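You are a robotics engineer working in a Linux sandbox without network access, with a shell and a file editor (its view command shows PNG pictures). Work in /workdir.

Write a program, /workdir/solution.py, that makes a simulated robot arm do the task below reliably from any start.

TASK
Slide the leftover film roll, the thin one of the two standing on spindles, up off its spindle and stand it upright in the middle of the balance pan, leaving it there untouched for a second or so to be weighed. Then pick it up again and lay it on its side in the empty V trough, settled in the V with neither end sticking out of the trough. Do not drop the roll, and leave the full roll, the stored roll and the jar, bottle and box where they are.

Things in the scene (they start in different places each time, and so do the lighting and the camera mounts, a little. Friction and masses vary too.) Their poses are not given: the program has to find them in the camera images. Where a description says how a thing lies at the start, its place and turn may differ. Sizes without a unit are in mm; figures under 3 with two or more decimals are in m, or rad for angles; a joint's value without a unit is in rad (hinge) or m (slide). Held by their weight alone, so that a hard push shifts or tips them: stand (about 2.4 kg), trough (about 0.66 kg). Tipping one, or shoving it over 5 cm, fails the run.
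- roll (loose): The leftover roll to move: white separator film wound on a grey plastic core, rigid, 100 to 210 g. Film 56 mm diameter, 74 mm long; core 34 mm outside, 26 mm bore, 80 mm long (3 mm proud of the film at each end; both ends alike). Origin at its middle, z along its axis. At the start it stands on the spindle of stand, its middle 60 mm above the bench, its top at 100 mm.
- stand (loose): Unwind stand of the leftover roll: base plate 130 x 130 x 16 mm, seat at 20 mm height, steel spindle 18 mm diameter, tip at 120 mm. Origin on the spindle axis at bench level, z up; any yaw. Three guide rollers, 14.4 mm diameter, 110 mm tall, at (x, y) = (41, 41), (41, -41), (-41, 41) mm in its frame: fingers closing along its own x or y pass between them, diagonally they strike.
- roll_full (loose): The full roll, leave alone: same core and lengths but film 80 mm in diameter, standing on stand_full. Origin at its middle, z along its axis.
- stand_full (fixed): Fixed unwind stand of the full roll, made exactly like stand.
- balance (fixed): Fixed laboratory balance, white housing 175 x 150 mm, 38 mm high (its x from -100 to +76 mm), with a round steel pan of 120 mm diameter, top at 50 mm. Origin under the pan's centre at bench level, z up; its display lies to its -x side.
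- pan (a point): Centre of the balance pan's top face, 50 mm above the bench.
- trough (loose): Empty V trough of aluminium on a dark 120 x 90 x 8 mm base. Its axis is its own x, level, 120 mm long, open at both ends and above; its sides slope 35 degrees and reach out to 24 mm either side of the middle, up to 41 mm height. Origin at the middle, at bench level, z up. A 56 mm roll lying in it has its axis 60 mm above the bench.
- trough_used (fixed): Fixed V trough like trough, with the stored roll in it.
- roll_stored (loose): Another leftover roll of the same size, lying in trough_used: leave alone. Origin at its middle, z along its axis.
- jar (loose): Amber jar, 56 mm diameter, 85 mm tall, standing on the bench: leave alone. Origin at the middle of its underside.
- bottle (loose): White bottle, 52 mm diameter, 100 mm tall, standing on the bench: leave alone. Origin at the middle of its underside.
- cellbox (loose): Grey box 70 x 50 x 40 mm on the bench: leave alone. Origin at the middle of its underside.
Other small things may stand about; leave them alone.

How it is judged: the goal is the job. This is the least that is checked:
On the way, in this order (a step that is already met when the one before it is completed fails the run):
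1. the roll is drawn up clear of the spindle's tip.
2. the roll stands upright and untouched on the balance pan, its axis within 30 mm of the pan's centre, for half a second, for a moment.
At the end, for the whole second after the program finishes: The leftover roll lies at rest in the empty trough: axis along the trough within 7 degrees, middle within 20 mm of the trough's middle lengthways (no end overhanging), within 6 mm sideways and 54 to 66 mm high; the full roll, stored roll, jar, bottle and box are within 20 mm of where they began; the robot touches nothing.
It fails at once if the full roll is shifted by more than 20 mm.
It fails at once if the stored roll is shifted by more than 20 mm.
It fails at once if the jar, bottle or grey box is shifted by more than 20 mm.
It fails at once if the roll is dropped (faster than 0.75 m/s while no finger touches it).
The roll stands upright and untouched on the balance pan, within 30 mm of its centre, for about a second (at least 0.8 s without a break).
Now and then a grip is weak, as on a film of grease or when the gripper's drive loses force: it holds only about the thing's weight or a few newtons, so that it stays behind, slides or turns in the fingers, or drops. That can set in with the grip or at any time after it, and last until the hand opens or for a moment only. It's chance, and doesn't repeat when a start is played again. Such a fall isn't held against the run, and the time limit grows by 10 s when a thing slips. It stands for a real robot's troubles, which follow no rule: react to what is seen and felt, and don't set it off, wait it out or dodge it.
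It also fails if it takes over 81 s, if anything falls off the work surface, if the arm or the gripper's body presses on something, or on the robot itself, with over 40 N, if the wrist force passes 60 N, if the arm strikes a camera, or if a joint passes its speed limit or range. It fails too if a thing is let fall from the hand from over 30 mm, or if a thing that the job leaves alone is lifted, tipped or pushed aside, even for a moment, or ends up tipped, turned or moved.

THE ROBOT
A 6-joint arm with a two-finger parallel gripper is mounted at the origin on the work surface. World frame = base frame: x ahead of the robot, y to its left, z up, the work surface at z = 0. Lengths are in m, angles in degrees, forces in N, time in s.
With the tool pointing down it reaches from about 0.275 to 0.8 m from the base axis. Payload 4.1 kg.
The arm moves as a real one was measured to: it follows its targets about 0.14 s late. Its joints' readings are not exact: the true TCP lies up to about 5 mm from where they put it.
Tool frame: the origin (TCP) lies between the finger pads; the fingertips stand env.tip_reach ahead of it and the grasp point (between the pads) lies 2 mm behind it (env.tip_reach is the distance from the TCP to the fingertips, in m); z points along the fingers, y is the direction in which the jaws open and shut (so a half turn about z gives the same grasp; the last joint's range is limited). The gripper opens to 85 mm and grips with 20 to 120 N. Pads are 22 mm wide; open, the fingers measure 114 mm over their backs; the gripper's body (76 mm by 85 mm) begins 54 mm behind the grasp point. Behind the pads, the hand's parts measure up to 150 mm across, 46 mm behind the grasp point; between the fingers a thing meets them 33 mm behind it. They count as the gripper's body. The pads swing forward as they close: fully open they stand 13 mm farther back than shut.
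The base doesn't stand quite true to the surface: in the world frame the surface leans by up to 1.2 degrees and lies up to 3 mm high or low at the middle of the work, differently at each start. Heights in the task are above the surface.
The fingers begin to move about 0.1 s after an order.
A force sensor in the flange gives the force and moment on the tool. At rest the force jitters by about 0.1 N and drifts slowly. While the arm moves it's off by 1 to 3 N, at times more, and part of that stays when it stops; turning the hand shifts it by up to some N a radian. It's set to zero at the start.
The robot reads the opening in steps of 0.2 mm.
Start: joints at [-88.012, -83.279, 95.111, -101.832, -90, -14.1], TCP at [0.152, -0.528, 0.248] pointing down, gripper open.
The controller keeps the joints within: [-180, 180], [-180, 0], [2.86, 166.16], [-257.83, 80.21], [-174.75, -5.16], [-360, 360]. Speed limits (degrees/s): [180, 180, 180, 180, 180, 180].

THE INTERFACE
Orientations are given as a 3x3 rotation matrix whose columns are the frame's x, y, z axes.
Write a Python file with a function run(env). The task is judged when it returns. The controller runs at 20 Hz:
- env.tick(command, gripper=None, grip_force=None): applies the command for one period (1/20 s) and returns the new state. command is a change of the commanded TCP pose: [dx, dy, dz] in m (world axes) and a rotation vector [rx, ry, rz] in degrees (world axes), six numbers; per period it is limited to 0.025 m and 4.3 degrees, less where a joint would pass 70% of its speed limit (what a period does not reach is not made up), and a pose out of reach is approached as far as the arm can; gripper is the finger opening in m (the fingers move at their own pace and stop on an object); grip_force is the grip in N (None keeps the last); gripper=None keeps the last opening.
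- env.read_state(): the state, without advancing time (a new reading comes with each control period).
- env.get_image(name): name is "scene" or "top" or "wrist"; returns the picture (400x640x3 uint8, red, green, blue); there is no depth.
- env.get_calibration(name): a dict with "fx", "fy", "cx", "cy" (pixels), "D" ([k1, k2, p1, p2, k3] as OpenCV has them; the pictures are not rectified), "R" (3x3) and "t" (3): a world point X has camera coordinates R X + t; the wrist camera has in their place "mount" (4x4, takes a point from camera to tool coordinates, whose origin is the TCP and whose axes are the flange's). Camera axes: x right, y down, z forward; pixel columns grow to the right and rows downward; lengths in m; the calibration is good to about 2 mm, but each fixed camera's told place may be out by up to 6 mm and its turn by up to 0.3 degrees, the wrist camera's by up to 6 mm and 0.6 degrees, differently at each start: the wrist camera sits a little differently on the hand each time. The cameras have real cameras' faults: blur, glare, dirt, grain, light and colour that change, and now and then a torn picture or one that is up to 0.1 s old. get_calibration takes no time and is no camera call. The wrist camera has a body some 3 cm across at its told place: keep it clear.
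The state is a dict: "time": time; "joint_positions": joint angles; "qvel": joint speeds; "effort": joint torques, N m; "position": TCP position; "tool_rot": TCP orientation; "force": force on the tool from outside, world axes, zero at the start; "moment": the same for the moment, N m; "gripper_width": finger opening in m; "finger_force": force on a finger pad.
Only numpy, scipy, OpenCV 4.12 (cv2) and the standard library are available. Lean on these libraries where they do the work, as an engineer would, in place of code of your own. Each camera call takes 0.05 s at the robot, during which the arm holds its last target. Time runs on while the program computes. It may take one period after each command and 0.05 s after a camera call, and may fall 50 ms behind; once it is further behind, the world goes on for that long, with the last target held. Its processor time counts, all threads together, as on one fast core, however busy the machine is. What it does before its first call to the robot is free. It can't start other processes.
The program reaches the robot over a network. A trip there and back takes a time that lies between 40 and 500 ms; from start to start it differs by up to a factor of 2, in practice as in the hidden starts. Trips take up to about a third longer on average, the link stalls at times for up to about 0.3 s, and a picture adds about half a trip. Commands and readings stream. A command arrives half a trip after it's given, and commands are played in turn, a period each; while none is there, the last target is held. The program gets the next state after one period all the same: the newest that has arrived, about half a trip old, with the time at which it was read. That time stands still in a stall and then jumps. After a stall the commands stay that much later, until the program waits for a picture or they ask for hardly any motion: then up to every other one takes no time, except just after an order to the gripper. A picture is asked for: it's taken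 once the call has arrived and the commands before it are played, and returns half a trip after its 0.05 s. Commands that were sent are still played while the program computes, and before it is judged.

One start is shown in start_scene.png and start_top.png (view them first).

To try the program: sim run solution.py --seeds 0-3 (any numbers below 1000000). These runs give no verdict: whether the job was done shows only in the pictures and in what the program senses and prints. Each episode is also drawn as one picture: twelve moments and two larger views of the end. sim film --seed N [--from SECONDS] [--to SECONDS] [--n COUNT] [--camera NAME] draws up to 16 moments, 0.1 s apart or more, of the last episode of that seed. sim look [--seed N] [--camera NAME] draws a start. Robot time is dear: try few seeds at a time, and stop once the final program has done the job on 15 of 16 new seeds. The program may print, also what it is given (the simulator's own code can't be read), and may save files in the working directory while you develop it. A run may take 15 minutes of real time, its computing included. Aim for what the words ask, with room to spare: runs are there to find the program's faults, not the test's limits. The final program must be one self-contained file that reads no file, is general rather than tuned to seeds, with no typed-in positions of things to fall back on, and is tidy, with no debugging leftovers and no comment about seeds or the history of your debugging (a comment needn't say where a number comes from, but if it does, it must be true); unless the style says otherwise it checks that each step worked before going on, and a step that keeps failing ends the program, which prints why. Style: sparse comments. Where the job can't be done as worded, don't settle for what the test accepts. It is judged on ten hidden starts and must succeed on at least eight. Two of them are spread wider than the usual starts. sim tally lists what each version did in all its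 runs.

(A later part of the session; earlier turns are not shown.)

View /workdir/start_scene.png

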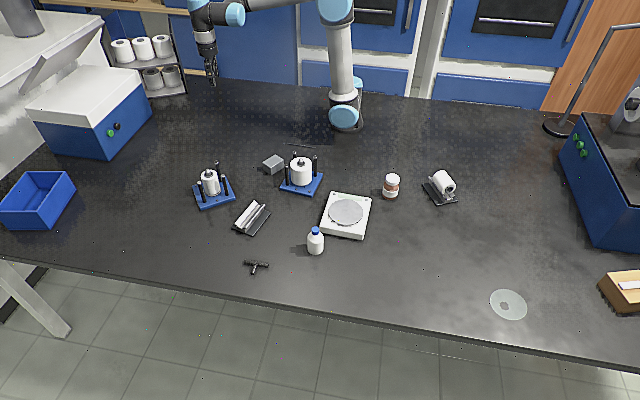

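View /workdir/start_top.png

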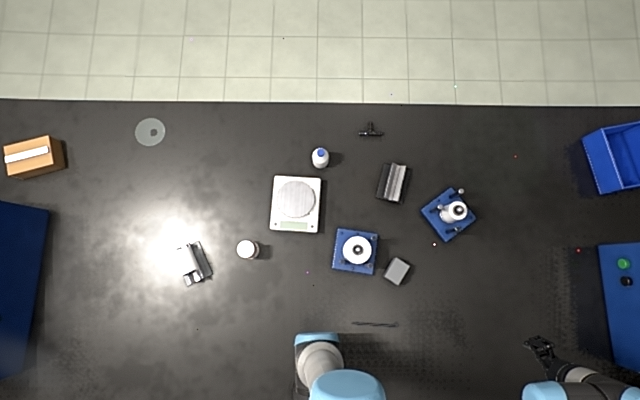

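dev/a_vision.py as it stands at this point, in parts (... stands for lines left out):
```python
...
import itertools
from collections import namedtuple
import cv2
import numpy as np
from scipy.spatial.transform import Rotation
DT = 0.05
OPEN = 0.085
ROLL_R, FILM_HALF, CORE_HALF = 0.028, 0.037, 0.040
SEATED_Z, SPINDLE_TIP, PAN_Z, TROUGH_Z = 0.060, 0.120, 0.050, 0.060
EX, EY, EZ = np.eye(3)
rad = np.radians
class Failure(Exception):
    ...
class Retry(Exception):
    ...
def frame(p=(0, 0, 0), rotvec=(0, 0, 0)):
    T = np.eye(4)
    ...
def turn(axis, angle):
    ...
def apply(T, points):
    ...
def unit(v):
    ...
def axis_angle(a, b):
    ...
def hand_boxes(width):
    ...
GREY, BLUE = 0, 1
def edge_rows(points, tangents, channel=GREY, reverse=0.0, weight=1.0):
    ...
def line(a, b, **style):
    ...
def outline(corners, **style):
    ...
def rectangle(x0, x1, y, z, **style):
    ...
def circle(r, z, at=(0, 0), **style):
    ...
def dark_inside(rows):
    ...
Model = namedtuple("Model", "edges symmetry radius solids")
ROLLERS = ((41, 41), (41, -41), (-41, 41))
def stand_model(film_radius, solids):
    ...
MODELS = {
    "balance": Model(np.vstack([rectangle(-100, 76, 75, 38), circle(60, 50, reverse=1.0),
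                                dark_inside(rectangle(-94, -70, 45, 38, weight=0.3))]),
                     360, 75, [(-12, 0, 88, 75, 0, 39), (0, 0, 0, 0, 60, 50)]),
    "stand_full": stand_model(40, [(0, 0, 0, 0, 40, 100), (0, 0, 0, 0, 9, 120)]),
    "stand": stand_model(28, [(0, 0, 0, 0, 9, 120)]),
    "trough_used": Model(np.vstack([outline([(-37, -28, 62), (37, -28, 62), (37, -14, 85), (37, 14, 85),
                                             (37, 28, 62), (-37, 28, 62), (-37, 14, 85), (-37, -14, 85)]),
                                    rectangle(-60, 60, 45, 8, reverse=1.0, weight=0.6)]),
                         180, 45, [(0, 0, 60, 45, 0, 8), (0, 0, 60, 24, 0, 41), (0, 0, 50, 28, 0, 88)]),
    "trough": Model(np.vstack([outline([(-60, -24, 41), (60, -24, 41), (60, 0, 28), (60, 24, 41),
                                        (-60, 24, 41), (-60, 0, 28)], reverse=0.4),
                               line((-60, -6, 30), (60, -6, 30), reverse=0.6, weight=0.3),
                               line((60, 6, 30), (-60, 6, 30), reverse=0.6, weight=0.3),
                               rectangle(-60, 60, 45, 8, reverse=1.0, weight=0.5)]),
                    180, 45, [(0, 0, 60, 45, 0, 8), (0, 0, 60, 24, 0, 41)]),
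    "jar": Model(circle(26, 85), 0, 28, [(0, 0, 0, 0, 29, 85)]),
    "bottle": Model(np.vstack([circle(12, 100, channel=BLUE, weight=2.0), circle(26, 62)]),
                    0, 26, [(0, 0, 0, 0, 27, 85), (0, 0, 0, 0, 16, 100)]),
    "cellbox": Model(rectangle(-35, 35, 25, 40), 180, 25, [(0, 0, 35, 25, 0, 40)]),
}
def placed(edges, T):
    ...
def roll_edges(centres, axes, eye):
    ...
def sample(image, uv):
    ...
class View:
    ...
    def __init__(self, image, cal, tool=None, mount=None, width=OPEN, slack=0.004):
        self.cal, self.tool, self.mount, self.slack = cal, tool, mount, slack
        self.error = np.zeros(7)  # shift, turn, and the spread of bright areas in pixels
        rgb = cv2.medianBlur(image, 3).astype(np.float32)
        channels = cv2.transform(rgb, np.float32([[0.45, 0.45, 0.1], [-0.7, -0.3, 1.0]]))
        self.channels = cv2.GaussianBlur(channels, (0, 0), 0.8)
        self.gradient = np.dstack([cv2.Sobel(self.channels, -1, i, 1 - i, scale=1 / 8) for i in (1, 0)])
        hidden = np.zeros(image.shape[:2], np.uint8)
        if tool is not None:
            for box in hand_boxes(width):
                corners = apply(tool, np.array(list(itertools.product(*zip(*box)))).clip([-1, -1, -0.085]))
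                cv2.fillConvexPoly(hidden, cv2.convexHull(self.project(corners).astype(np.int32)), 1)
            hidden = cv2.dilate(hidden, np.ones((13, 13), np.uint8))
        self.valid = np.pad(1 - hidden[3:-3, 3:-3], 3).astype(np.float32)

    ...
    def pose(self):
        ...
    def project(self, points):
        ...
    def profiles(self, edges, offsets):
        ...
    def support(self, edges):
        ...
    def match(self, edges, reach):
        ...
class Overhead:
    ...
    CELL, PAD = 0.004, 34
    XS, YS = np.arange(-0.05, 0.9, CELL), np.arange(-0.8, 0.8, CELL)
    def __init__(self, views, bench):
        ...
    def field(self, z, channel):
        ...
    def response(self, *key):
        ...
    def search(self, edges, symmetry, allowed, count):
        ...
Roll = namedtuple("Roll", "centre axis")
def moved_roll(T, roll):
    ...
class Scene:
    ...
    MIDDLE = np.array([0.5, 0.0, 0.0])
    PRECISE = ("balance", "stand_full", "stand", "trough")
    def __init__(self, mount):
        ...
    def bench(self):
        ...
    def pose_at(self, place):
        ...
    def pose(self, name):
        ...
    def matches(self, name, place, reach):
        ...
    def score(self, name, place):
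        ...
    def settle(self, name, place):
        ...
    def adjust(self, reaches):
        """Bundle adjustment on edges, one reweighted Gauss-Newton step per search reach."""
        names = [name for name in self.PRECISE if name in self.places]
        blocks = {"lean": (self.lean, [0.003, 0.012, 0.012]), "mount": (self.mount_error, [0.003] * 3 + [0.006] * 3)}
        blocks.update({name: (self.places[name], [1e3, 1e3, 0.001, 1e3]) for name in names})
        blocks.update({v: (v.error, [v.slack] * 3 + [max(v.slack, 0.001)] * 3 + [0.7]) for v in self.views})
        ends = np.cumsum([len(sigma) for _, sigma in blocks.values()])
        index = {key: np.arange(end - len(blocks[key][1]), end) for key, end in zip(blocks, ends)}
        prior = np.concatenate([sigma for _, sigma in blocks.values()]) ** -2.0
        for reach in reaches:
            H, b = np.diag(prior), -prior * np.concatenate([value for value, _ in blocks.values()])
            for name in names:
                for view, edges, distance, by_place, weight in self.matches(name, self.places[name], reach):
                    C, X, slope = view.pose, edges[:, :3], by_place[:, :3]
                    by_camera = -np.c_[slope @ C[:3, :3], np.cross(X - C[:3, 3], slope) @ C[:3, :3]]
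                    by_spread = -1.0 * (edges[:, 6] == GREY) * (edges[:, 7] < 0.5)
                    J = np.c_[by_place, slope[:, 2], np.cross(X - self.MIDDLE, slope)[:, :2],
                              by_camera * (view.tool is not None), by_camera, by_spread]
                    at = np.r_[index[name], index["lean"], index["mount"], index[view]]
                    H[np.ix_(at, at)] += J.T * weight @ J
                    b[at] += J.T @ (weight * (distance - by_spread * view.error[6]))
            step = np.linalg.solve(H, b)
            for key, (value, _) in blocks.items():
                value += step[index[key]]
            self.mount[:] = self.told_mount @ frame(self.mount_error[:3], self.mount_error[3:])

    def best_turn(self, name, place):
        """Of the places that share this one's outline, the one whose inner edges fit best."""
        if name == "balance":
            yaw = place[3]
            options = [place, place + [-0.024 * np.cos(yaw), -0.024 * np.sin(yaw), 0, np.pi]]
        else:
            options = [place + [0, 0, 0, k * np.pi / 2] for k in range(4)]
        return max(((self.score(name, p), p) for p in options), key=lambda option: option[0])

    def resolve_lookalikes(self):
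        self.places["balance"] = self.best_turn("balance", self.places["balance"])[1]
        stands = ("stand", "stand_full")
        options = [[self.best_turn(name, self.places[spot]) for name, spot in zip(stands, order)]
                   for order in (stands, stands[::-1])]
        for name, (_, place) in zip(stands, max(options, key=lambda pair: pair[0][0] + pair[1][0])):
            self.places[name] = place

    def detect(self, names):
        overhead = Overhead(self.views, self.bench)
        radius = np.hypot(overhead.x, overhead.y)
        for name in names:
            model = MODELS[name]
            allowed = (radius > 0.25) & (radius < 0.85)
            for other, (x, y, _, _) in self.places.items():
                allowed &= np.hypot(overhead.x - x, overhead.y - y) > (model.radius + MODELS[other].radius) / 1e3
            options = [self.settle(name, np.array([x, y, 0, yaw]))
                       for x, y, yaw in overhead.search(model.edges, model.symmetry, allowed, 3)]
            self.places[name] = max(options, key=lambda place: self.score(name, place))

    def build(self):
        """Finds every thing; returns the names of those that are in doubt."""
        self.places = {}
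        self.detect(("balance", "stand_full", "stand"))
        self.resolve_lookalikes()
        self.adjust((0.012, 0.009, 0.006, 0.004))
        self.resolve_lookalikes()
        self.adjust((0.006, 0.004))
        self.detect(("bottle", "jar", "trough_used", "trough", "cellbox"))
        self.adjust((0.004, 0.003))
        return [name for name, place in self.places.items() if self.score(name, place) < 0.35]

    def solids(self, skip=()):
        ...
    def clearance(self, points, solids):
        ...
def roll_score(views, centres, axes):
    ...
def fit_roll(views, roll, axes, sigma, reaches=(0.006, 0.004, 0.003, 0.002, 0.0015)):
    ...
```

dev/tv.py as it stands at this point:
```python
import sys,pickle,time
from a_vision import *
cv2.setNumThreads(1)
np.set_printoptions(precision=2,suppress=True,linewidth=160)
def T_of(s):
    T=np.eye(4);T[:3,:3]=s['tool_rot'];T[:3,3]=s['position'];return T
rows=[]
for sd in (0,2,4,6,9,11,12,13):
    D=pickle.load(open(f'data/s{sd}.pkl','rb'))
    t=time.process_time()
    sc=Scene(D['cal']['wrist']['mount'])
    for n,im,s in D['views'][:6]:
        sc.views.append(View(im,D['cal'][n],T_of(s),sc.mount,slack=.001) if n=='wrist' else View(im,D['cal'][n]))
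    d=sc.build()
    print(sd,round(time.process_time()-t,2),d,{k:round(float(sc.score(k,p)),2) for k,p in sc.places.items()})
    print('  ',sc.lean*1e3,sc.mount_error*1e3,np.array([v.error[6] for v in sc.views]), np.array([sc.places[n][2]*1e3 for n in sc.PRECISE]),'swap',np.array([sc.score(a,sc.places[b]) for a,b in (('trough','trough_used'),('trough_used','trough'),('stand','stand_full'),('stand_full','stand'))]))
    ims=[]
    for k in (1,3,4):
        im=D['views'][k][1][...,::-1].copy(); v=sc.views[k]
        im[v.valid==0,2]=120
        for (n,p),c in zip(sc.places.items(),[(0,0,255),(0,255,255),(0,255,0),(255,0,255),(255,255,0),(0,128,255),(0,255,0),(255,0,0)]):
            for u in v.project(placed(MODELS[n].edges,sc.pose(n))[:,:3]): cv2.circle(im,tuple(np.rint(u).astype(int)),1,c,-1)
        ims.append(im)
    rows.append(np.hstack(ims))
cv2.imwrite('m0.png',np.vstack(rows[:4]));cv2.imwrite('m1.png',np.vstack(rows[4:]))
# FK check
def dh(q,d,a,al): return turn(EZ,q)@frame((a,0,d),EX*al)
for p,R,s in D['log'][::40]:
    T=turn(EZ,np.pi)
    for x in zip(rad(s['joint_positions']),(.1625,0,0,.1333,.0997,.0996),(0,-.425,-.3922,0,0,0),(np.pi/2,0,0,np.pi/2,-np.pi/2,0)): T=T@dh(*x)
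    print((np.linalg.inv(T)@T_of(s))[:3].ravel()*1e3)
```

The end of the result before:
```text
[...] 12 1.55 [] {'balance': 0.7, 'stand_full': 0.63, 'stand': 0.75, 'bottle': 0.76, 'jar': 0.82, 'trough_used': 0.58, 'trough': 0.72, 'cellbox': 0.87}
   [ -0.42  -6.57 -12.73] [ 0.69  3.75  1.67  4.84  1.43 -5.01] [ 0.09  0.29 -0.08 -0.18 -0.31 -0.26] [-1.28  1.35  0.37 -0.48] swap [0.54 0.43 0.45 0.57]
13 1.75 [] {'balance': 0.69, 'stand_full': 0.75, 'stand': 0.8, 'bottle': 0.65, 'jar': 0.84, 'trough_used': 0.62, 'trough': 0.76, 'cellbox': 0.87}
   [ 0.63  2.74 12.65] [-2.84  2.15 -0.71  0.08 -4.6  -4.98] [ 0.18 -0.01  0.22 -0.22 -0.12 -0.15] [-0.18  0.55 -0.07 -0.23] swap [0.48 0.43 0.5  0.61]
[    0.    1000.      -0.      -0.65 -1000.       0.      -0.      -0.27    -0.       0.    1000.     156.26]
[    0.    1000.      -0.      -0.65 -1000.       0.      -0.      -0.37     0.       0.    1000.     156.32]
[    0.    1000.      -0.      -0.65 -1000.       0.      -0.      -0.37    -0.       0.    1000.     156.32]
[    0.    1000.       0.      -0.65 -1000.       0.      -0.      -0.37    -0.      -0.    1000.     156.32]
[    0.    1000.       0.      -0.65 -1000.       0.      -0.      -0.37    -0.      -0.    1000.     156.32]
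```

```bash
cd /workdir/dev; python3 -c "
import cv2
cv2.imwrite('m.jpg',cv2.imread('m1.png')[:800])"
```

View /workdir/dev/m.jpg

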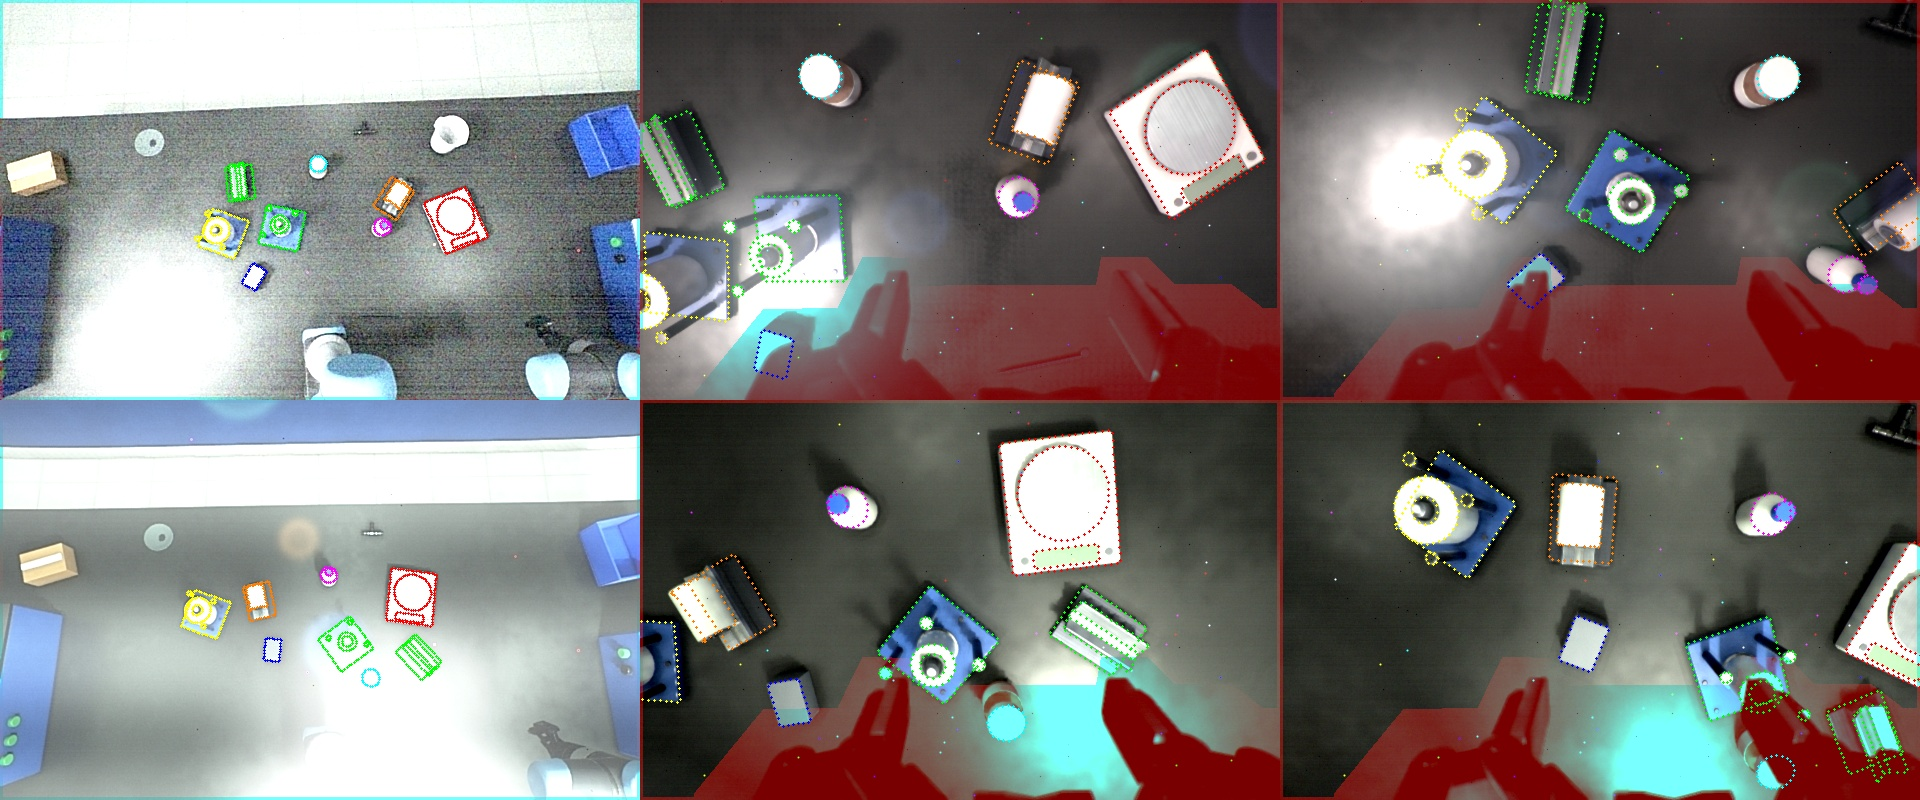

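```bash
cd /workdir/dev; python3 - <<'E'
s=open('a_vision.py').read()
s=s.replace('''        self.cal, self.tool, self.mount, self.slack = cal, tool, mount, slack
''','''        self.image, self.cal, self.tool, self.mount, self.width, self.slack = image, cal, tool, mount, width, slack
''')
s=s.replace('''            for box in hand_boxes(width):
                corners = apply(tool, np.array(list(itertools.product(*zip(*box)))).clip([-1, -1, -0.085]))
                cv2.fillConvexPoly(hidden, cv2.convexHull(self.project(corners).astype(np.int32)), 1)
            hidden = cv2.dilate(hidden, np.ones((13, 13), np.uint8))
        self.valid = np.pad(1 - hidden[3:-3, 3:-3], 3).astype(np.float32)
''','''            for low, high in np.clip(hand_boxes(width), [-1, -1, -0.085], [0.019, 1, 1]):
                corners = apply(tool, np.array(list(itertools.product(*zip(low - 0.001, high + 0.001)))))
                cv2.fillConvexPoly(hidden, cv2.convexHull(self.project(corners).astype(np.int32)), 1)
        self.valid = np.pad(1 - hidden[3:-3, 3:-3], 3).astype(np.float32)

    def shrunk(self, k):
        cal = dict(self.cal, **{f: self.cal[f] / k for f in ("fx", "fy")},
                   **{c: (self.cal[c] + 0.5) / k - 0.5 for c in ("cx", "cy")})
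        image = cv2.resize(self.image, None, fx=1 / k, fy=1 / k, interpolation=cv2.INTER_AREA)
        return View(image, cal, self.tool, self.mount, self.width)
''')
a=s.index('    def best_turn'); b=s.index('    def detect')
s=s[:a]+'''    def best_turn(self, name, place):
        """Of the places that share this one's outline, the one whose inner edges fit best."""
        if name == "balance":
            yaw = place[3]
            options = [place, place + [-0.024 * np.cos(yaw), -0.024 * np.sin(yaw), 0, np.pi]]
        elif name.startswith("stand"):
            options = [place + [0, 0, 0, k * np.pi / 2] for k in range(4)]
        else:
            options = [self.settle(name, place)]
        return max(((self.score(name, p), p) for p in options), key=lambda option: option[0])

    def tell_apart(self, *names):
        options = [[self.best_turn(name, self.places[spot]) for name, spot in zip(names, order)]
                   for order in itertools.permutations(names)]
        best = max(options, key=lambda option: sum(score for score, _ in option))
        self.places.update({name: place for name, (_, place) in zip(names, best)})

'''+s[b:]
a=s.index('        self.resolve_lookalikes()'); b=s.index('        self.adjust((0.004, 0.003))')
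s=s[:a]+'''        for reaches in ((0.012, 0.009, 0.006, 0.004), (0.006, 0.004)):
            self.tell_apart("balance")
            self.tell_apart("stand", "stand_full")
            self.adjust(reaches)
        self.detect(("bottle", "trough_used", "trough", "jar", "cellbox"))
        self.tell_apart("trough", "trough_used")
'''+s[b:]
s=s.replace('''        radius = np.hypot(overhead.x, overhead.y)
        for name in names:
            model = MODELS[name]
            allowed = (radius > 0.25) & (radius < 0.85)
            for other, (x, y, _, _) in self.places.items():
                allowed &= np.hypot(overhead.x - x, overhead.y - y) > (model.radius + MODELS[other].radius) / 1e3
''','''        for name in names:
            model = MODELS[name]
            allowed = self.vacant(overhead, model.radius)
''')
s=s.replace('''    def detect(self''','''    def vacant(self, overhead, radius, skip=()):
        """The cells within reach that leave room for a thing of this radius (mm)."""
        allowed = np.abs(np.hypot(overhead.x, overhead.y) - 0.54) < 0.3
        for name, (x, y, _, _) in self.places.items():
            if name not in skip:
                allowed &= np.hypot(overhead.x - x, overhead.y - y) > (radius + MODELS[name].radius) / 1e3
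        return allowed

    def detect(self''')
open('a_vision.py','w').write(s)
E
cat > b_task.py <<'E'


def find_loose_roll(scene, views):
    """The best match for the roll, standing or lying, on the bench, the pan, the spindle or the trough."""
    overhead = Overhead(views, scene.bench)
    standing = np.vstack([circle(28, 37), dark_inside(circle(15, 40))])
    lying = outline([(-37, -28, 2), (37, -28, 2), (37, -14, 25), (37, 14, 25),
                     (37, 28, 2), (-37, 28, 2), (-37, 14, 25), (-37, -14, 25)])
    x, y = scene.places["balance"][:2]
    regions = ((0.0, scene.vacant(overhead, 15, ("stand", "trough"))),
               (PAN_Z, np.hypot(overhead.x - x, overhead.y - y) < 0.1))
    guesses = [moved_roll(scene.pose("stand"), Roll(SEATED_Z * EZ, EZ))]
    guesses += [moved_roll(scene.pose("trough"), Roll(np.array([x, 0, TROUGH_Z]), EX)) for x in np.arange(-3, 4) / 80]
    for floor, allowed in regions:
        for edges, symmetry, height, axis in ((standing, 0, CORE_HALF, EZ), (lying, 180, ROLL_R, EX)):
            middle = (floor + height) * EZ
            guesses += [moved_roll(scene.pose_at(np.array([x, y, 0, yaw])), Roll(middle, axis))
                        for x, y, yaw in overhead.search(placed(edges, frame(middle)), symmetry, allowed, 2)]
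    fits = [fit_roll(views, guess, np.eye(3), (0.01, 0.01, 0.003, 0.1, 0.1, 0.2), (0.01, 0.006, 0.004, 0.003))
            for guess in guesses]
    return max(fits, key=lambda fit: fit[0])


def find_held_roll(view, held):
    """The roll's pose in the tool frame; it stays as it was unless the picture shows otherwise."""
    def fit(guess):
        score, roll = fit_roll([view], moved_roll(view.tool, guess), view.tool[:3, :3],
                               (0.002, 0.002, 0.004, 0.005, 0.05, 0.005))
        centre, axis = moved_roll(np.linalg.inv(view.tool), roll)
        return score * (abs(centre[1]) < 0.005), Roll(centre * [1, 0, 1], unit(axis * [1, 0, 1]))

    score, seen = fit(held)
    if score < 0.7:
        coarse, guesses = view.shrunk(4), []
        along, across = np.mgrid[-0.054:0.055:0.004, -0.018:0.019:0.004].reshape(2, -1, 1)
        for angle in rad(np.arange(0, 180, 7.5)):
            axis = np.sin(angle) * EX + np.cos(angle) * EZ
            centres = along * axis + across * np.cross(EY, axis)
            centres = centres[centres[:, 2] > -0.01]
            scores = roll_score([coarse], apply(view.tool, centres), view.tool[:3, :3] @ axis)
            guesses.append((scores.max(), Roll(centres[scores.argmax()], axis)))
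        guesses.sort(key=lambda guess: -guess[0])
        rival = max((fit(guess) for _, guess in guesses[:5]), key=lambda option: option[0])
        if rival[0] > score + 0.1:
            score, seen = rival
    moved = np.linalg.norm(seen.centre - held.centre) > 0.004 or axis_angle(seen.axis, held.axis) > rad(3)
    return seen if moved and score > 0.5 else held


# ---------------------------------------------------------------- the arm

D1, A2, A3, D4, D5, D6 = 0.1625, -0.425, -0.3922, 0.1333, 0.0997, 0.0996
LINKS = [frame((a, 0, d), EX * rad(twist))
         for a, d, twist in ((0, D1, 90), (A2, 0, 0), (A3, 0, 0), (0, D4, 90), (0, D5, -90), (0, D6, 0))]
BASE = turn(EZ, np.pi)
TOOL = frame((0, 0, 0.1563), -EZ * np.pi / 2)
JOINT_LOW = rad([-180, -180, 2.86, -257.83, -174.75, -360])
JOINT_HIGH = rad([180, 0, 166.16, 80.21, -5.16, 360])


def link_frames(q):
    frames = [BASE]
    for angle, link in zip(q, LINKS):
        frames.append(frames[-1] @ turn(EZ, angle) @ link)
    return frames[1:]


def wrap(angle, middle=0.0):
    return (angle - middle + np.pi) % (2 * np.pi) - np.pi + middle


def joints_for(T, last_joint=0.0):
    """Elbow-up joint angles for a tool pose, or None if it is out of reach."""
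    F = BASE @ T @ np.linalg.inv(TOOL)
    wrist = F[:3, 3] - D6 * F[:3, 2]
    if np.hypot(*wrist[:2]) < 1.1 * D4:
        return None
    q1 = np.arctan2(wrist[1], wrist[0]) + np.arccos(D4 / np.hypot(*wrist[:2])) + np.pi / 2
    side = np.array([np.sin(q1), -np.cos(q1), 0]) @ F[:3, :3]
    q5, q6 = -np.arccos(np.clip(side[2], -1, 1)), np.arctan2(side[1], -side[0])
    P = np.linalg.inv(turn(EZ, q1) @ LINKS[0]) @ F @ np.linalg.inv(turn(EZ, q5) @ LINKS[4] @ turn(EZ, q6) @ LINKS[5])
    cos3 = (P[0, 3] ** 2 + P[1, 3] ** 2 - A2 ** 2 - A3 ** 2) / (2 * A2 * A3)
    if abs(cos3) > 1:
        return None
    q3 = np.arccos(cos3)
    q2 = np.arctan2(P[1, 3], P[0, 3]) - np.arctan2(A3 * np.sin(q3), A2 + A3 * cos3)
    q4 = np.arctan2(P[1, 0], P[0, 0]) - q2 - q3
    middle = np.r_[(JOINT_LOW + JOINT_HIGH)[:5] / 2, np.clip(last_joint, -2.5, 2.5)]
    return wrap(np.array([q1, q2, q3, q4, q5, q6]), middle)


def comfortable(q):
    """Whether the joints keep off their limits and the hand off the arm itself."""
    if q is None or np.min(np.minimum(q - JOINT_LOW, JOINT_HIGH - q)) < rad(12):
        return False
    frames = link_frames(q)
    shoulder, elbow, wrist = (F[:3, 3] for F in frames[:3])
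    offset = 0.138 * frames[0][:3, 2]
    hand = apply(frames[5] @ TOOL, np.array([[0, 0, 0.03], [0, 0, -0.06], [0, 0, -0.16], [0, 0, -0.256],
                                             [0.06, -0.02, -0.125]]))
    limbs = np.vstack([np.linspace(a, b, 12) for a, b in
                       ((np.zeros(3), shoulder), (shoulder + offset, elbow + offset), (elbow, wrist))])
    return np.hypot(*frames[4][:2, 3]) > 0.2 and np.linalg.norm(hand[:, None] - limbs, axis=2).min() > 0.125


def straight(A, B):
    spin = Rotation.from_matrix(A[:3, :3].T @ B[:3, :3]).as_rotvec()
    return lambda u: frame(u * (B - A)[:3, 3]) @ A @ frame(rotvec=u * spin)


def swing(A, B, qa):
    """A path that circles the base and turns the hand the way the joints would."""
    qb = joints_for(B, qa[5])
    if qb is None:
        raise Failure("a pose is out of reach")
    a, b = (np.array([np.hypot(x, y), np.arctan2(y, x), z]) for x, y, z in (A[:3, 3], B[:3, 3]))

    def path(u):
        T = link_frames(qa + u * (qb - qa))[5] @ TOOL
        r, azimuth, z = a + u * (b - a)
        r = np.clip(np.hypot(*T[:2, 3]), r - 0.1, r + 0.1)
        T[:3, 3] = r * np.cos(azimuth), r * np.sin(azimuth), z
        return T
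    return path


class Arm:
    SHUT = 0.042  # wider than core and spindle, so fingers that lose the film close on nothing

    def __init__(self, env):
        self.env, self.state = env, env.read_state()
        self.target = self.pose
        self.holding = False

    @property
    def pose(self):
        T = frame(self.state["position"])
        T[:3, :3] = self.state["tool_rot"]
        return T

    @property
    def joints(self):
        return joints_for(self.target, rad(self.state["joint_positions"][5]))

    def step(self, T, gripper=None, grip_force=None):
        spin = Rotation.from_matrix(T[:3, :3] @ self.target[:3, :3].T).as_rotvec(degrees=True)
        self.state = self.env.tick(np.r_[(T - self.target)[:3, 3], spin], gripper, grip_force)
        self.target = T
        if self.holding and self.state["gripper_width"] < self.SHUT + 0.004:
            self.holding = False
            raise Retry("the roll slipped out of the fingers")

    def careful_step(self, T):
        """A step that does not run ahead of the readings when the link stalls."""
        before = self.state["time"]
        self.step(T)
        while self.state["time"] == before:
            self.step(T)

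    def wait(self, seconds):
        """Holds still; returns the mean force."""
        forces = []
        for _ in range(round(seconds / DT)):
            self.step(self.target)
            forces.append(self.state["force"])
        return np.mean(forces, 0)

    def settle(self):
        for _ in range(20):
            self.careful_step(self.target)
            if np.abs(self.pose - self.target).max() < 0.0006:
                return
        self.target = self.pose

    def follow(self, path, speed, force_limit=None):
        """Runs along a path; returns False if a force stopped it."""
        poses = np.array([path(u) for u in np.linspace(0, 1, 13)])
        joints = [joints_for(T) for T in poses]
        if any(q is None for q in joints):
            raise Failure("a path leaves the arm's reach")
        turns = Rotation.from_matrix(poses[:, :3, :3])
        cruise = 12 * max(np.linalg.norm(np.diff(poses[:, :3, 3], axis=0), axis=1).max() / speed,
                          (turns[1:] * turns[:-1].inv()).magnitude().max() / rad(78),
                          np.abs(wrap(np.diff(joints, axis=0))).max() / rad(105))
        n = int(np.ceil(cruise / DT)) + 8
        ramp = np.minimum(np.arange(n) + 0.5, np.arange(n)[::-1] + 0.5) / 8
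        pace = np.sin(np.pi / 2 * ramp.clip(0, 1)) ** 2
        rest = self.state["force"]
        for u in np.cumsum(pace) / pace.sum():
            self.step(path(u))
            push = self.state["force"] - rest
            if force_limit and np.linalg.norm(push) > force_limit:
                self.step(frame(0.002 * unit(push)) @ self.pose)
                self.settle()
                return False
        self.settle()
        return True

    def travel(self, T):
        self.follow(swing(self.target, T, self.joints), 0.35 if self.holding else 0.45)

    def slide(self, T, speed, force_limit=None):
        return self.follow(straight(self.target, T), speed, force_limit)

    def grip(self, width, force, seconds):
        self.step(self.target, width, force)
        self.wait(seconds)

    def yield_to(self, rest, axes):
        """Gives way along the given axes until hardly any force is left."""
        for _ in range(8):
            push = axes @ (axes.T @ (self.wait(0.1) - rest))
            if np.linalg.norm(push) < 3:
                return
            self.step(frame(0.0007 * unit(push)) @ self.target)
            self.wait(0.15)

    def touch_down(self, up, depth):
        """Creeps down until something bears the load; returns whether it did."""
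        recent = [self.wait(0.15) @ up] * 8
        for _ in range(round(depth / 0.0004)):
            self.careful_step(frame(-0.0004 * up) @ self.target)
            recent.append(self.state["force"] @ up)
            if recent[-1] - np.median(recent[-24:]) > 3.5:
                self.step(frame((self.pose - self.target)[:3, 3] @ up * up) @ self.target)
                return True
        return False


# ---------------------------------------------------------------- grasp planning

CARRY_Z = 0.225


def basis(centre, a, e):
    T = frame(centre)
    T[:3, :3] = np.c_[a, e, np.cross(a, e)]
    return T


def hold(angle):
    """The roll in the tool frame, gripped near one end with its axis at this angle to the fingers."""
    axis = -np.sin(angle) * EX - np.cos(angle) * EZ
    return Roll(-(0.018 if angle else 0.022) * axis, axis)


def tool_pose(held, centre, end, side):
    """Puts the held roll at centre, its gripped end towards end and the hand leaning towards side."""
    a = held.axis if held.axis[2] < 0 else -held.axis
    e = np.cross(EY, a)
    return basis(centre, end, side) @ np.linalg.inv(basis(held.centre, a, e if e[2] <= 0 else -e))


def hand_points(mount):
    points = [mount[:3, 3] + 0.02 * unit(np.array(list(itertools.product((-1, 0, 1), repeat=3))))]
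    for low, high in np.array(hand_boxes(OPEN) + [((-0.045, -0.045, -0.3), (0.045, 0.045, -0.16))]):
        counts = np.ceil((high - low) / 0.025).astype(int) + 1
        grid = np.array(list(itertools.product(*map(np.linspace, low, high, counts))))
        points.append(grid[((grid == low) | (grid == high)).any(1)])
    return np.vstack(points)


class Planner:
    def __init__(self, scene):
        self.scene, self.hand = scene, hand_points(scene.mount)

    def above(self, T, height=CARRY_Z):
        bench = self.scene.bench
        return frame((height - apply(np.linalg.inv(bench), T[:3, 3])[2]) * bench[:3, 2]) @ T

    def risk(self, T, solids):
        """Cost of working at a pose, reached from straight above; infinite if it can't be done."""
        if not all(comfortable(joints_for(pose)) for pose in (T, self.above(T))):
            return np.inf
        points = apply(T, self.hand)
        gap = self.scene.clearance(points, solids)
        if gap < 0.004 or apply(np.linalg.inv(self.scene.bench), points)[:, 2].min() < 0.008:
            return np.inf
        return 8 * max(0, 1 - gap / 0.025) ** 2

    def choose(self, options, start=None, skip=()):
        """The cheapest of (cost, pose, ...) once risk and the turn from start are added."""
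        if start is not None:
            options = [(cost + 0.7 * Rotation.from_matrix(start[:3, :3].T @ T[:3, :3]).magnitude(), T, *rest)
                       for cost, T, *rest in options]
        solids, best = self.scene.solids(skip), (np.inf, None, None)
        for cost, T, held in sorted(options, key=lambda option: option[0]):
            if cost >= best[0]:
                break
            cost += self.risk(T, solids)
            if cost < best[0]:
                best = cost, T, held
        return best

    def placing(self, held, goal, start=None):
        P = self.scene.pose(goal)
        x, y, up = P[:3, :3].T
        lean = axis_angle(held.axis, EZ)
        if goal == "balance":
            poses = [tool_pose(held, apply(P, (PAN_Z + CORE_HALF) * EZ), up, np.cos(a) * x + np.sin(a) * y)
                     for a in rad(np.arange(0, 360, 15))]
        else:
            poses = [tool_pose(held, apply(P, TROUGH_Z * EZ), end, up) for end in (x, -x) if lean > rad(28)]
        return self.choose([(0, T, held) for T in poses], start, ("trough",) if goal == "trough" else ())[:2]

    def spindle_grasp(self, roll, start):
        x, y, up = self.scene.pose("stand")[:3, :3].T
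        options = [(0, tool_pose(hold(0), roll.centre, up, side), hold(0)) for side in (x, y, -x, -y)]
        return self.choose(options, start, ("stand",))[1:]

    def free_grasp(self, roll, goal, start, skip=()):
        """A grasp from which the roll can be put down at the goal."""
        up = self.scene.bench[:3, 2]
        axis = roll.axis * np.copysign(1, roll.axis @ up)
        if axis @ up > 0.8:
            x = unit(np.cross(EY, axis))
            ways = [(axis, apply(turn(axis, a), x)) for a in rad(np.arange(0, 360, 15))]
        else:
            ways = [(end, unit(up - up @ axis * axis)) for end in (axis, -axis)]
        options = []
        for angle in (0, 36, -36, 45, -45, 54, -54, 63, -63, 72, -72, 81, -81):
            held = hold(rad(angle))
            cost = self.placing(held, goal)[0] + abs(abs(angle) - (48 if goal == "trough" else 0)) / 30
            if cost < np.inf:
                options += [(cost, tool_pose(held, roll.centre, *way), held) for way in ways]
        return self.choose(options, start, skip)[1:]


# ---------------------------------------------------------------- the job

def facing_down(azimuth, radius, height, tilt=0.0, yaw=0.0):
    return turn(EZ, azimuth) @ frame((radius, 0, height), -tilt * EY) @ turn(EZ, yaw) @ turn(EX, np.pi)


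class Job:
    SURVEY = [facing_down(rad(azimuth), 0.5, 0.38, rad(10), rad(yaw))
              for azimuth, yaw in ((-48, 24), (-16, 0), (16, 0), (48, -24))]
    FIRM, LIGHT = 70, 20
    SEEN = 0.45

    def __init__(self, env):
        self.env = env
        self.cal = {name: env.get_calibration(name) for name in ("scene", "top", "wrist")}
        self.scene = Scene(self.cal["wrist"]["mount"])
        self.planner = Planner(self.scene)
        self.arm = Arm(env)
        self.held, self.fixed = None, {}

    @property
    def up(self):
        return self.scene.bench[:3, 2]

    def wrist_view(self, slack=0.0004):
        image = self.env.get_image("wrist")
        self.arm.state = self.env.read_state()
        return View(image, self.cal["wrist"], self.arm.pose, self.scene.mount, self.arm.state["gripper_width"], slack)

    def fixed_view(self, name):
        view = View(self.env.get_image(name), self.cal[name])
        view.error = self.fixed.setdefault(name, view).error
        return view

    def look_at(self, point, height=CARRY_Z, yaw=0.0):
        radius = np.clip(np.hypot(*point[:2]), 0.33, 0.72)
        self.arm.travel(facing_down(np.arctan2(point[1], point[0]), radius, height, yaw=yaw))
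        return self.wrist_view()

    def relative(self, name, roll):
        return moved_roll(np.linalg.inv(self.scene.pose(name)), roll)

    def on_spindle(self, roll):
        centre, axis = self.relative("stand", roll)
        return np.hypot(*centre[:2]) < 0.012 and axis_angle(axis, EZ) < rad(15)

    def on_pan(self, roll):
        centre, axis = self.relative("balance", roll)
        return np.linalg.norm(centre - (PAN_Z + CORE_HALF) * EZ) < 0.015 and axis_angle(axis, EZ) < rad(8)

    def in_trough(self, roll, lengthways=0.014):
        centre, axis = self.relative("trough", roll)
        return all(np.abs(centre - TROUGH_Z * EZ) < (lengthways, 0.005, 0.006)) and axis_angle(axis, EX) < rad(6)

    def survey(self):
        """Maps the bench; returns the roll."""
        scene = self.scene
        scene.views += [self.fixed_view("scene"), self.fixed_view("top")]
        for poses in (self.SURVEY, [T @ frame((-0.05, 0.05, 0.04), rad(8) * EY) for T in self.SURVEY[::-1]]):
            for T in poses:
                self.arm.travel(T)
                scene.views.append(self.wrist_view(0.001))
            doubtful = scene.build()
            if not doubtful:
                break
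        else:
            raise Failure("could not find: " + ", ".join(doubtful))
        for name in sorted(("trough", "balance"), key=lambda name: -scene.places[name][1]):
            scene.views.append(self.look_at(scene.pose(name)[:3, 3]))
        roll = moved_roll(scene.pose("stand"), Roll(SEATED_Z * EZ, EZ))
        self.arm.travel(self.planner.above(self.plan_grasp(roll, "balance")[0]))
        scene.views.append(self.wrist_view())
        scene.tell_apart("balance")
        scene.adjust((0.005, 0.003, 0.002))
        roll = moved_roll(scene.pose("stand"), Roll(SEATED_Z * EZ, EZ))
        score, seen = fit_roll(scene.views[-1:], roll, np.eye(3), (0.002, 0.002, 1e-5, 1e-4, 1e-4, 1e-4))
        return seen if score > self.SEEN else roll

    def search(self):
        """Finds the roll wherever it has come to rest."""
        here = self.arm.target[:3, 3]
        spots = [here] + sorted((T[:3, 3] for T in self.SURVEY), key=lambda spot: np.linalg.norm(spot - here))
        for spot in spots:
            views = [self.look_at(spot, 0.34), self.fixed_view("scene"), self.fixed_view("top")]
            score, roll = find_loose_roll(self.scene, views)
            if score < 0.3:
                continue
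            views = [self.look_at(roll.centre, yaw=rad(yaw)) for yaw in (-25, 25)]
            score, roll = fit_roll(views, roll, np.eye(3), (0.01, 0.01, 0.005, 0.1, 0.1, 0.2))
            if score > self.SEEN:
                return roll
        raise Failure("the roll is nowhere to be seen")

    def plan_grasp(self, roll, goal):
        if self.on_spindle(roll):
            T, held = self.planner.spindle_grasp(roll, self.arm.target)
        else:
            skip = ("trough",) if self.in_trough(roll, 0.06) else ()
            T, held = self.planner.free_grasp(roll, goal, self.arm.target, skip)
            if T is None and not self.on_pan(roll):
                T, held = self.planner.free_grasp(roll, "balance", self.arm.target, skip)
        if T is None:
            raise Failure("there is no room to grip the roll")
        return T, held

    def pick(self, roll, goal):
        arm = self.arm
        T, self.held = self.plan_grasp(roll, goal)
        arm.travel(self.planner.above(T))
        if not (arm.slide(frame(0.035 * self.up) @ T, 0.2, 12) and arm.slide(T, 0.05, 8)):
            raise Retry("the hand met something on its way to the roll")
        rest = arm.wait(0.1)
        arm.grip(arm.SHUT, self.LIGHT, 0.55)
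        arm.yield_to(rest, T[:3, 1:2])
        arm.grip(arm.SHUT, self.FIRM, 0.3)
        if abs(arm.state["gripper_width"] - 2 * ROLL_R) > 0.005:
            raise Retry("the fingers did not close on the film")
        arm.holding = True
        for _ in range(4):
            if arm.slide(self.planner.above(arm.target), 0.12, 12):
                return self.check_grip()
            arm.yield_to(rest, self.scene.bench[:3, :2])
        raise Failure("the roll is stuck")

    def check_grip(self):
        """Updates the roll's pose in the hand; returns whether it is unchanged."""
        before, self.held = self.held, find_held_roll(self.wrist_view(), self.held)
        if self.held is not before:
            print("the roll has shifted in the fingers")
        return self.held is before

    def place(self, goal):
        """Sets the roll down at the goal, or on the pan if the grip no longer allows that."""
        arm = self.arm
        for attempt in range(8):
            T = self.planner.placing(self.held, goal, arm.target)[1]
            if T is None or attempt == 4:
                goal = "balance"
                T = self.planner.placing(self.held, goal, arm.target)[1]
            if T is None:
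                raise Failure("there is no room to put the roll down")
            arm.travel(self.planner.above(T))
            if not self.check_grip():
                continue
            if arm.slide(frame(0.03 * self.up) @ T, 0.15, 10) and self.check_grip():
                break
            arm.slide(self.planner.above(arm.target), 0.15)
        else:
            raise Failure("the roll keeps shifting in the fingers")
        arm.slide(frame(0.006 * self.up) @ T, 0.035, 6)
        arm.touch_down(self.up, 0.014)
        return moved_roll(arm.pose, self.held)

    def release(self):
        arm = self.arm
        arm.holding = False
        arm.wait(0.15)
        arm.grip(OPEN, self.LIGHT, 0.55)
        arm.slide(self.planner.above(arm.target), 0.2)

    def confirm(self, roll):
        """The roll as seen after it was let go, or None if it is not where it was put."""
        sigma = (0.005, 0.005, 0.002, 0.03, 0.03, 0.05)
        score, seen = fit_roll([self.wrist_view()], roll, np.eye(3), sigma)
        if score < self.SEEN:
            score, seen = fit_roll([self.look_at(roll.centre, 0.19, rad(40))], roll, np.eye(3), sigma)
        return seen if score > self.SEEN else None

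    def bring(self, roll, goal, arrived):
        reason = None
        for _ in range(4):
            try:
                self.pick(roll, goal)
                roll = self.place(goal)
                reason = f"the roll did not come to rest properly at the {goal}"
            except Retry as trouble:
                reason = str(trouble)
            self.release()
            roll = self.confirm(roll) or self.search()
            if arrived(roll):
                return roll
            print("trying again:", reason)
        raise Failure(reason)

    def run(self):
        roll = self.bring(self.survey(), "balance", self.on_pan)
        self.arm.wait(0.5)
        self.bring(roll, "trough", self.in_trough)


def run(env):
    cv2.setNumThreads(1)
    try:
        Job(env).run()
        print("done: the roll was weighed and lies in the trough")
    except Failure as failure:
        print("stopped:", failure)
E
cat a_vision.py b_task.py > ../solution.py; rm a_vision.py b_task.py; sed -i 's/from a_vision import \*/sys.path.insert(0,"..")\nfrom solution import */' tv.py
cat > hooks.py <<'E'

import pickle, traceback
np.set_printoptions(precision=1,suppress=True,linewidth=170)
_run=run; LOG=[]; FITS=[]; J=[None]
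def _wrap(cls,name,after):
    f=getattr(cls,name)
    def g(self,*a,**k):
        r=f(self,*a,**k); after(self,r,*a); return r
    setattr(cls,name,g)
def P(*a): print(f"{J[0].arm.state['time']:.1f}",*a)
_wrap(Job,'__init__',lambda s,r,*a:J.__setitem__(0,s))
_wrap(Arm,'step',lambda s,r,*a:LOG.append((s.target,s.state)))
_wrap(Job,'survey',lambda s,r:P('survey min',min((round(float(s.scene.score(k,p)),2),k) for k,p in s.scene.places.items()),'mount',s.scene.mount_error*1e3,'roll',s.relative('stand',r).centre*1e3))
_wrap(Arm,'follow',lambda s,r,*a:r or P('FORCE STOP',s.state['position']*1e3))
def _gap(s,T,skip): return round(1e3*s.scene.clearance(apply(T,s.planner.hand),s.scene.solids(skip)))
_wrap(Job,'plan_grasp',lambda s,r,roll,g:s.on_spindle(roll) or P('grasp angle',round(np.degrees(np.arcsin(-r[1].axis[0]))),'gap',_gap(s,r[0],())))
_wrap(Arm,'touch_down',lambda s,r,*a:r or P('NO TOUCH'))
_wrap(Job,'place',lambda s,r,g:P('placed',g,s.relative(g,r).centre*1e3,'gap',_gap(s,s.arm.pose,(g,))))
def _rel(s,r):
    if r is None: return None
    n=min(('balance','trough','stand'),key=lambda n:np.linalg.norm(s.relative(n,r).centre[:2])); q=s.relative(n,r)
    return f'{n} {q.centre*1e3} {q.axis*57.3} score {FITS[-1][1]:.2f}'
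_wrap(Job,'confirm',lambda s,r,*a:P('confirm',_rel(s,r)))
_wrap(Job,'search',lambda s,r,*a:P('SEARCH',_rel(s,r)))
_fit=fit_roll
def fit_roll(views,*a,**k):
    r=_fit(views,*a,**k)
    if FITS and FITS[-1][0] is views[0]:
        if r[0]>FITS[-1][1]: FITS[-1]=(views[0],*r,FITS[-1][3])
    else: FITS.append((views[0],*r,a[0]))
    return r
_fh=find_held_roll
def find_held_roll(v,h):
    r=_fh(v,h); q=moved_roll(np.linalg.inv(v.tool),FITS[-1][2])
    if VERB or r is not h or FITS[-1][1]<.5: P(f'  held {FITS[-1][1]:.2f}',(q.centre-h.centre)*1e3,f"{np.degrees(axis_angle(q.axis,h.axis)):.1f} w {v.width*1e3:.1f} F {J[0].arm.state['finger_force']:.0f}")
    return r
def run(env):
    try: _run(env)
    except Exception: print(traceback.format_exc()[-700:])
    finally:
        k=f'{abs(J[0].cal["top"]["t"][0])*1e7:.0f}'; print('id',k)
        pk=lambda v:dict(image=v.image,cal=v.cal,tool=v.tool,mount=v.mount,width=v.width,slack=v.slack)
        pickle.dump(dict(log=LOG,views=[pk(v) for v in J[0].scene.views],fits=[(pk(v),s,tuple(r),tuple(g)) for v,s,r,g in FITS],places=J[0].scene.places,lean=J[0].scene.lean),open(f'dev/data/r{k}.pkl','wb'))
E
cat > go.sh <<'E'
cd /workdir; (cat solution.py; echo "VERB=${2:-0}"; cat dev/hooks.py $3) > dev/dbg.py; sim run dev/dbg.py --seeds $1 | sed 's/(forces smoothed.*limit)//' | grep -v 'printed:'
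E
cat > show.py <<'E'
import sys,pickle; sys.path.insert(0,'/workdir')
from solution import *
ims=[]
for k in sys.argv[1:]:
  D=pickle.load(open(f'/workdir/dev/data/r{k}.pkl','rb'))
  for v,s,r,g in D['fits']:
    v=View(**v); im=v.image[...,::-1].copy(); e=roll_edges(*r,v.pose[:3,3])[0]; e=e[e[:,8]>0]
    cv2.drawContours(im,cv2.findContours(v.valid.astype(np.uint8),1,1)[0],-1,(0,160,0))
    for u in v.project(e[:,:3]): cv2.circle(im,tuple(np.rint(u).astype(int).clip(-9999,9999)),2,(0,0,255),-1)
    cv2.putText(im,f'{s:.2f}',(10,30),0,1,(255,0,255),2); ims.append(cv2.resize(im,(400,250),interpolation=cv2.INTER_AREA))
while len(ims)%3: ims.append(ims[0]*0)
cv2.imwrite('/workdir/dev/m.jpg',np.vstack([np.hstack(ims[i:i+3]) for i in range(0,len(ims),3)]))
E
cat > tk.py <<'E'
import sys,pickle,time; sys.path.insert(0,'/workdir')
from solution import *
np.set_printoptions(precision=2,suppress=True,linewidth=160)
def T_of(s):
    T=np.eye(4);T[:3,:3]=s['tool_rot'];T[:3,3]=s['position'];return T
for sd in (0,2,4,6,9,11,12,13):
    D=pickle.load(open(f'data/s{sd}.pkl','rb')); s=D['log'][50][2]
    sc=Scene(D['cal']['wrist']['mount'])
    for n,im,s in D['views'][:6]:
        sc.views.append(View(im,D['cal'][n],T_of(s),sc.mount,slack=.001) if n=='wrist' else View(im,D['cal'][n]))
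    print(sd,sc.build(),np.degrees(joints_for(T_of(s)))-s['joint_positions']); pl=Planner(sc); t=time.time()
    T,h=pl.spindle_grasp(moved_roll(sc.pose('stand'),Roll(.06*EZ,EZ)),T_of(s)); c,T2=pl.placing(h,'balance',T)
    T3,h=pl.free_grasp(moved_roll(T2,h),'trough',T2); c,T4=pl.placing(h,'trough',T3)
    print(round(time.time()-t,2),h.axis,[round(1e3*sc.clearance(apply(X,pl.hand),sc.solids(('trough',)))) for X in (T,T2,T3,T4)],np.degrees(joints_for(T3)),np.degrees(joints_for(T4)))
E
OMP_NUM_THREADS=1 python3 tk.py
```

```text
0 [] [ 0.09  0.05 -0.05 -0.   -0.01  0.09]
0.09 [ 0.71  0.   -0.71] [11, 56, 46, 46] [ -39.87  -61.55   93.4   -97.87  -49.99 -123.29] [ 17.36 -55.44  84.58 -74.08 -81.3    7.34]
2 [] [ 0.09  0.05 -0.05 -0.   -0.01  0.09]
0.09 [ 0.89  0.   -0.45] [11, 56, 45, 67] [   4.44  -58.04  122.74 -188.28  -32.38  -51.57] [-22.25 -37.52  51.09 -76.96 -83.13  12.62]
4 [] [ 0.09  0.05 -0.05 -0.   -0.01  0.09]
0.09 [-0.71 -0.   -0.71] [11, 56, 45, 51] [  -7.25  -54.11   85.82 -113.1  -134.79  -79.04] [   7.88  -36.48   52.26  -60.04  -85.32 -175.2 ]
6 [] [ 0.09  0.05 -0.05 -0.   -0.01  0.09]
0.09 [-0.71 -0.   -0.71] [11, 56, 46, 47] [ 17.61 -35.16  42.33 -52.09 -98.42  -9.14] [ -29.65  -80.72  150.54 -178.04  -48.74  -62.47]
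9 [] [ 0.09  0.05 -0.05 -0.   -0.01  0.09]
0.1 [ 0.81  0.   -0.59] [11, 56, 45, 23] [ -63.96  -40.64   55.98  -59.72  -58.63 -152.04] [  13.23  -58.04  111.13 -177.84  -94.83 -173.7 ]
11 [] [ 0.09  0.05 -0.05 -0.   -0.01  0.09]
0.1 [-0.71 -0.   -0.71] [11, 56, 46, 69] [ -24.27  -43.5    60.84  -77.55 -125.05  -44.49] [ -76.32  -73.13  120.72 -113.06  -50.78 -126.48]
12 [] [ 0.09  0.05 -0.05 -0.   -0.01  0.09]
0.1 [-0.71 -0.   -0.71] [11, 56, 45, 38] [ -23.78  -51.71   73.4   -74.55 -116.3   -29.58] [  -7.17  -58.86  124.19 -199.36  -76.48  -14.29]
13 [] [ 0.09  0.05 -0.05 -0.   -0.01  0.09]
0.12 [ 0.71  0.   -0.71] [11, 57, 46, 110] [   5.87  -60.83  113.75 -186.88  -83.4    -6.32] [ 32.93 -47.44  71.9  -69.31 -95.72  -6.49]
```

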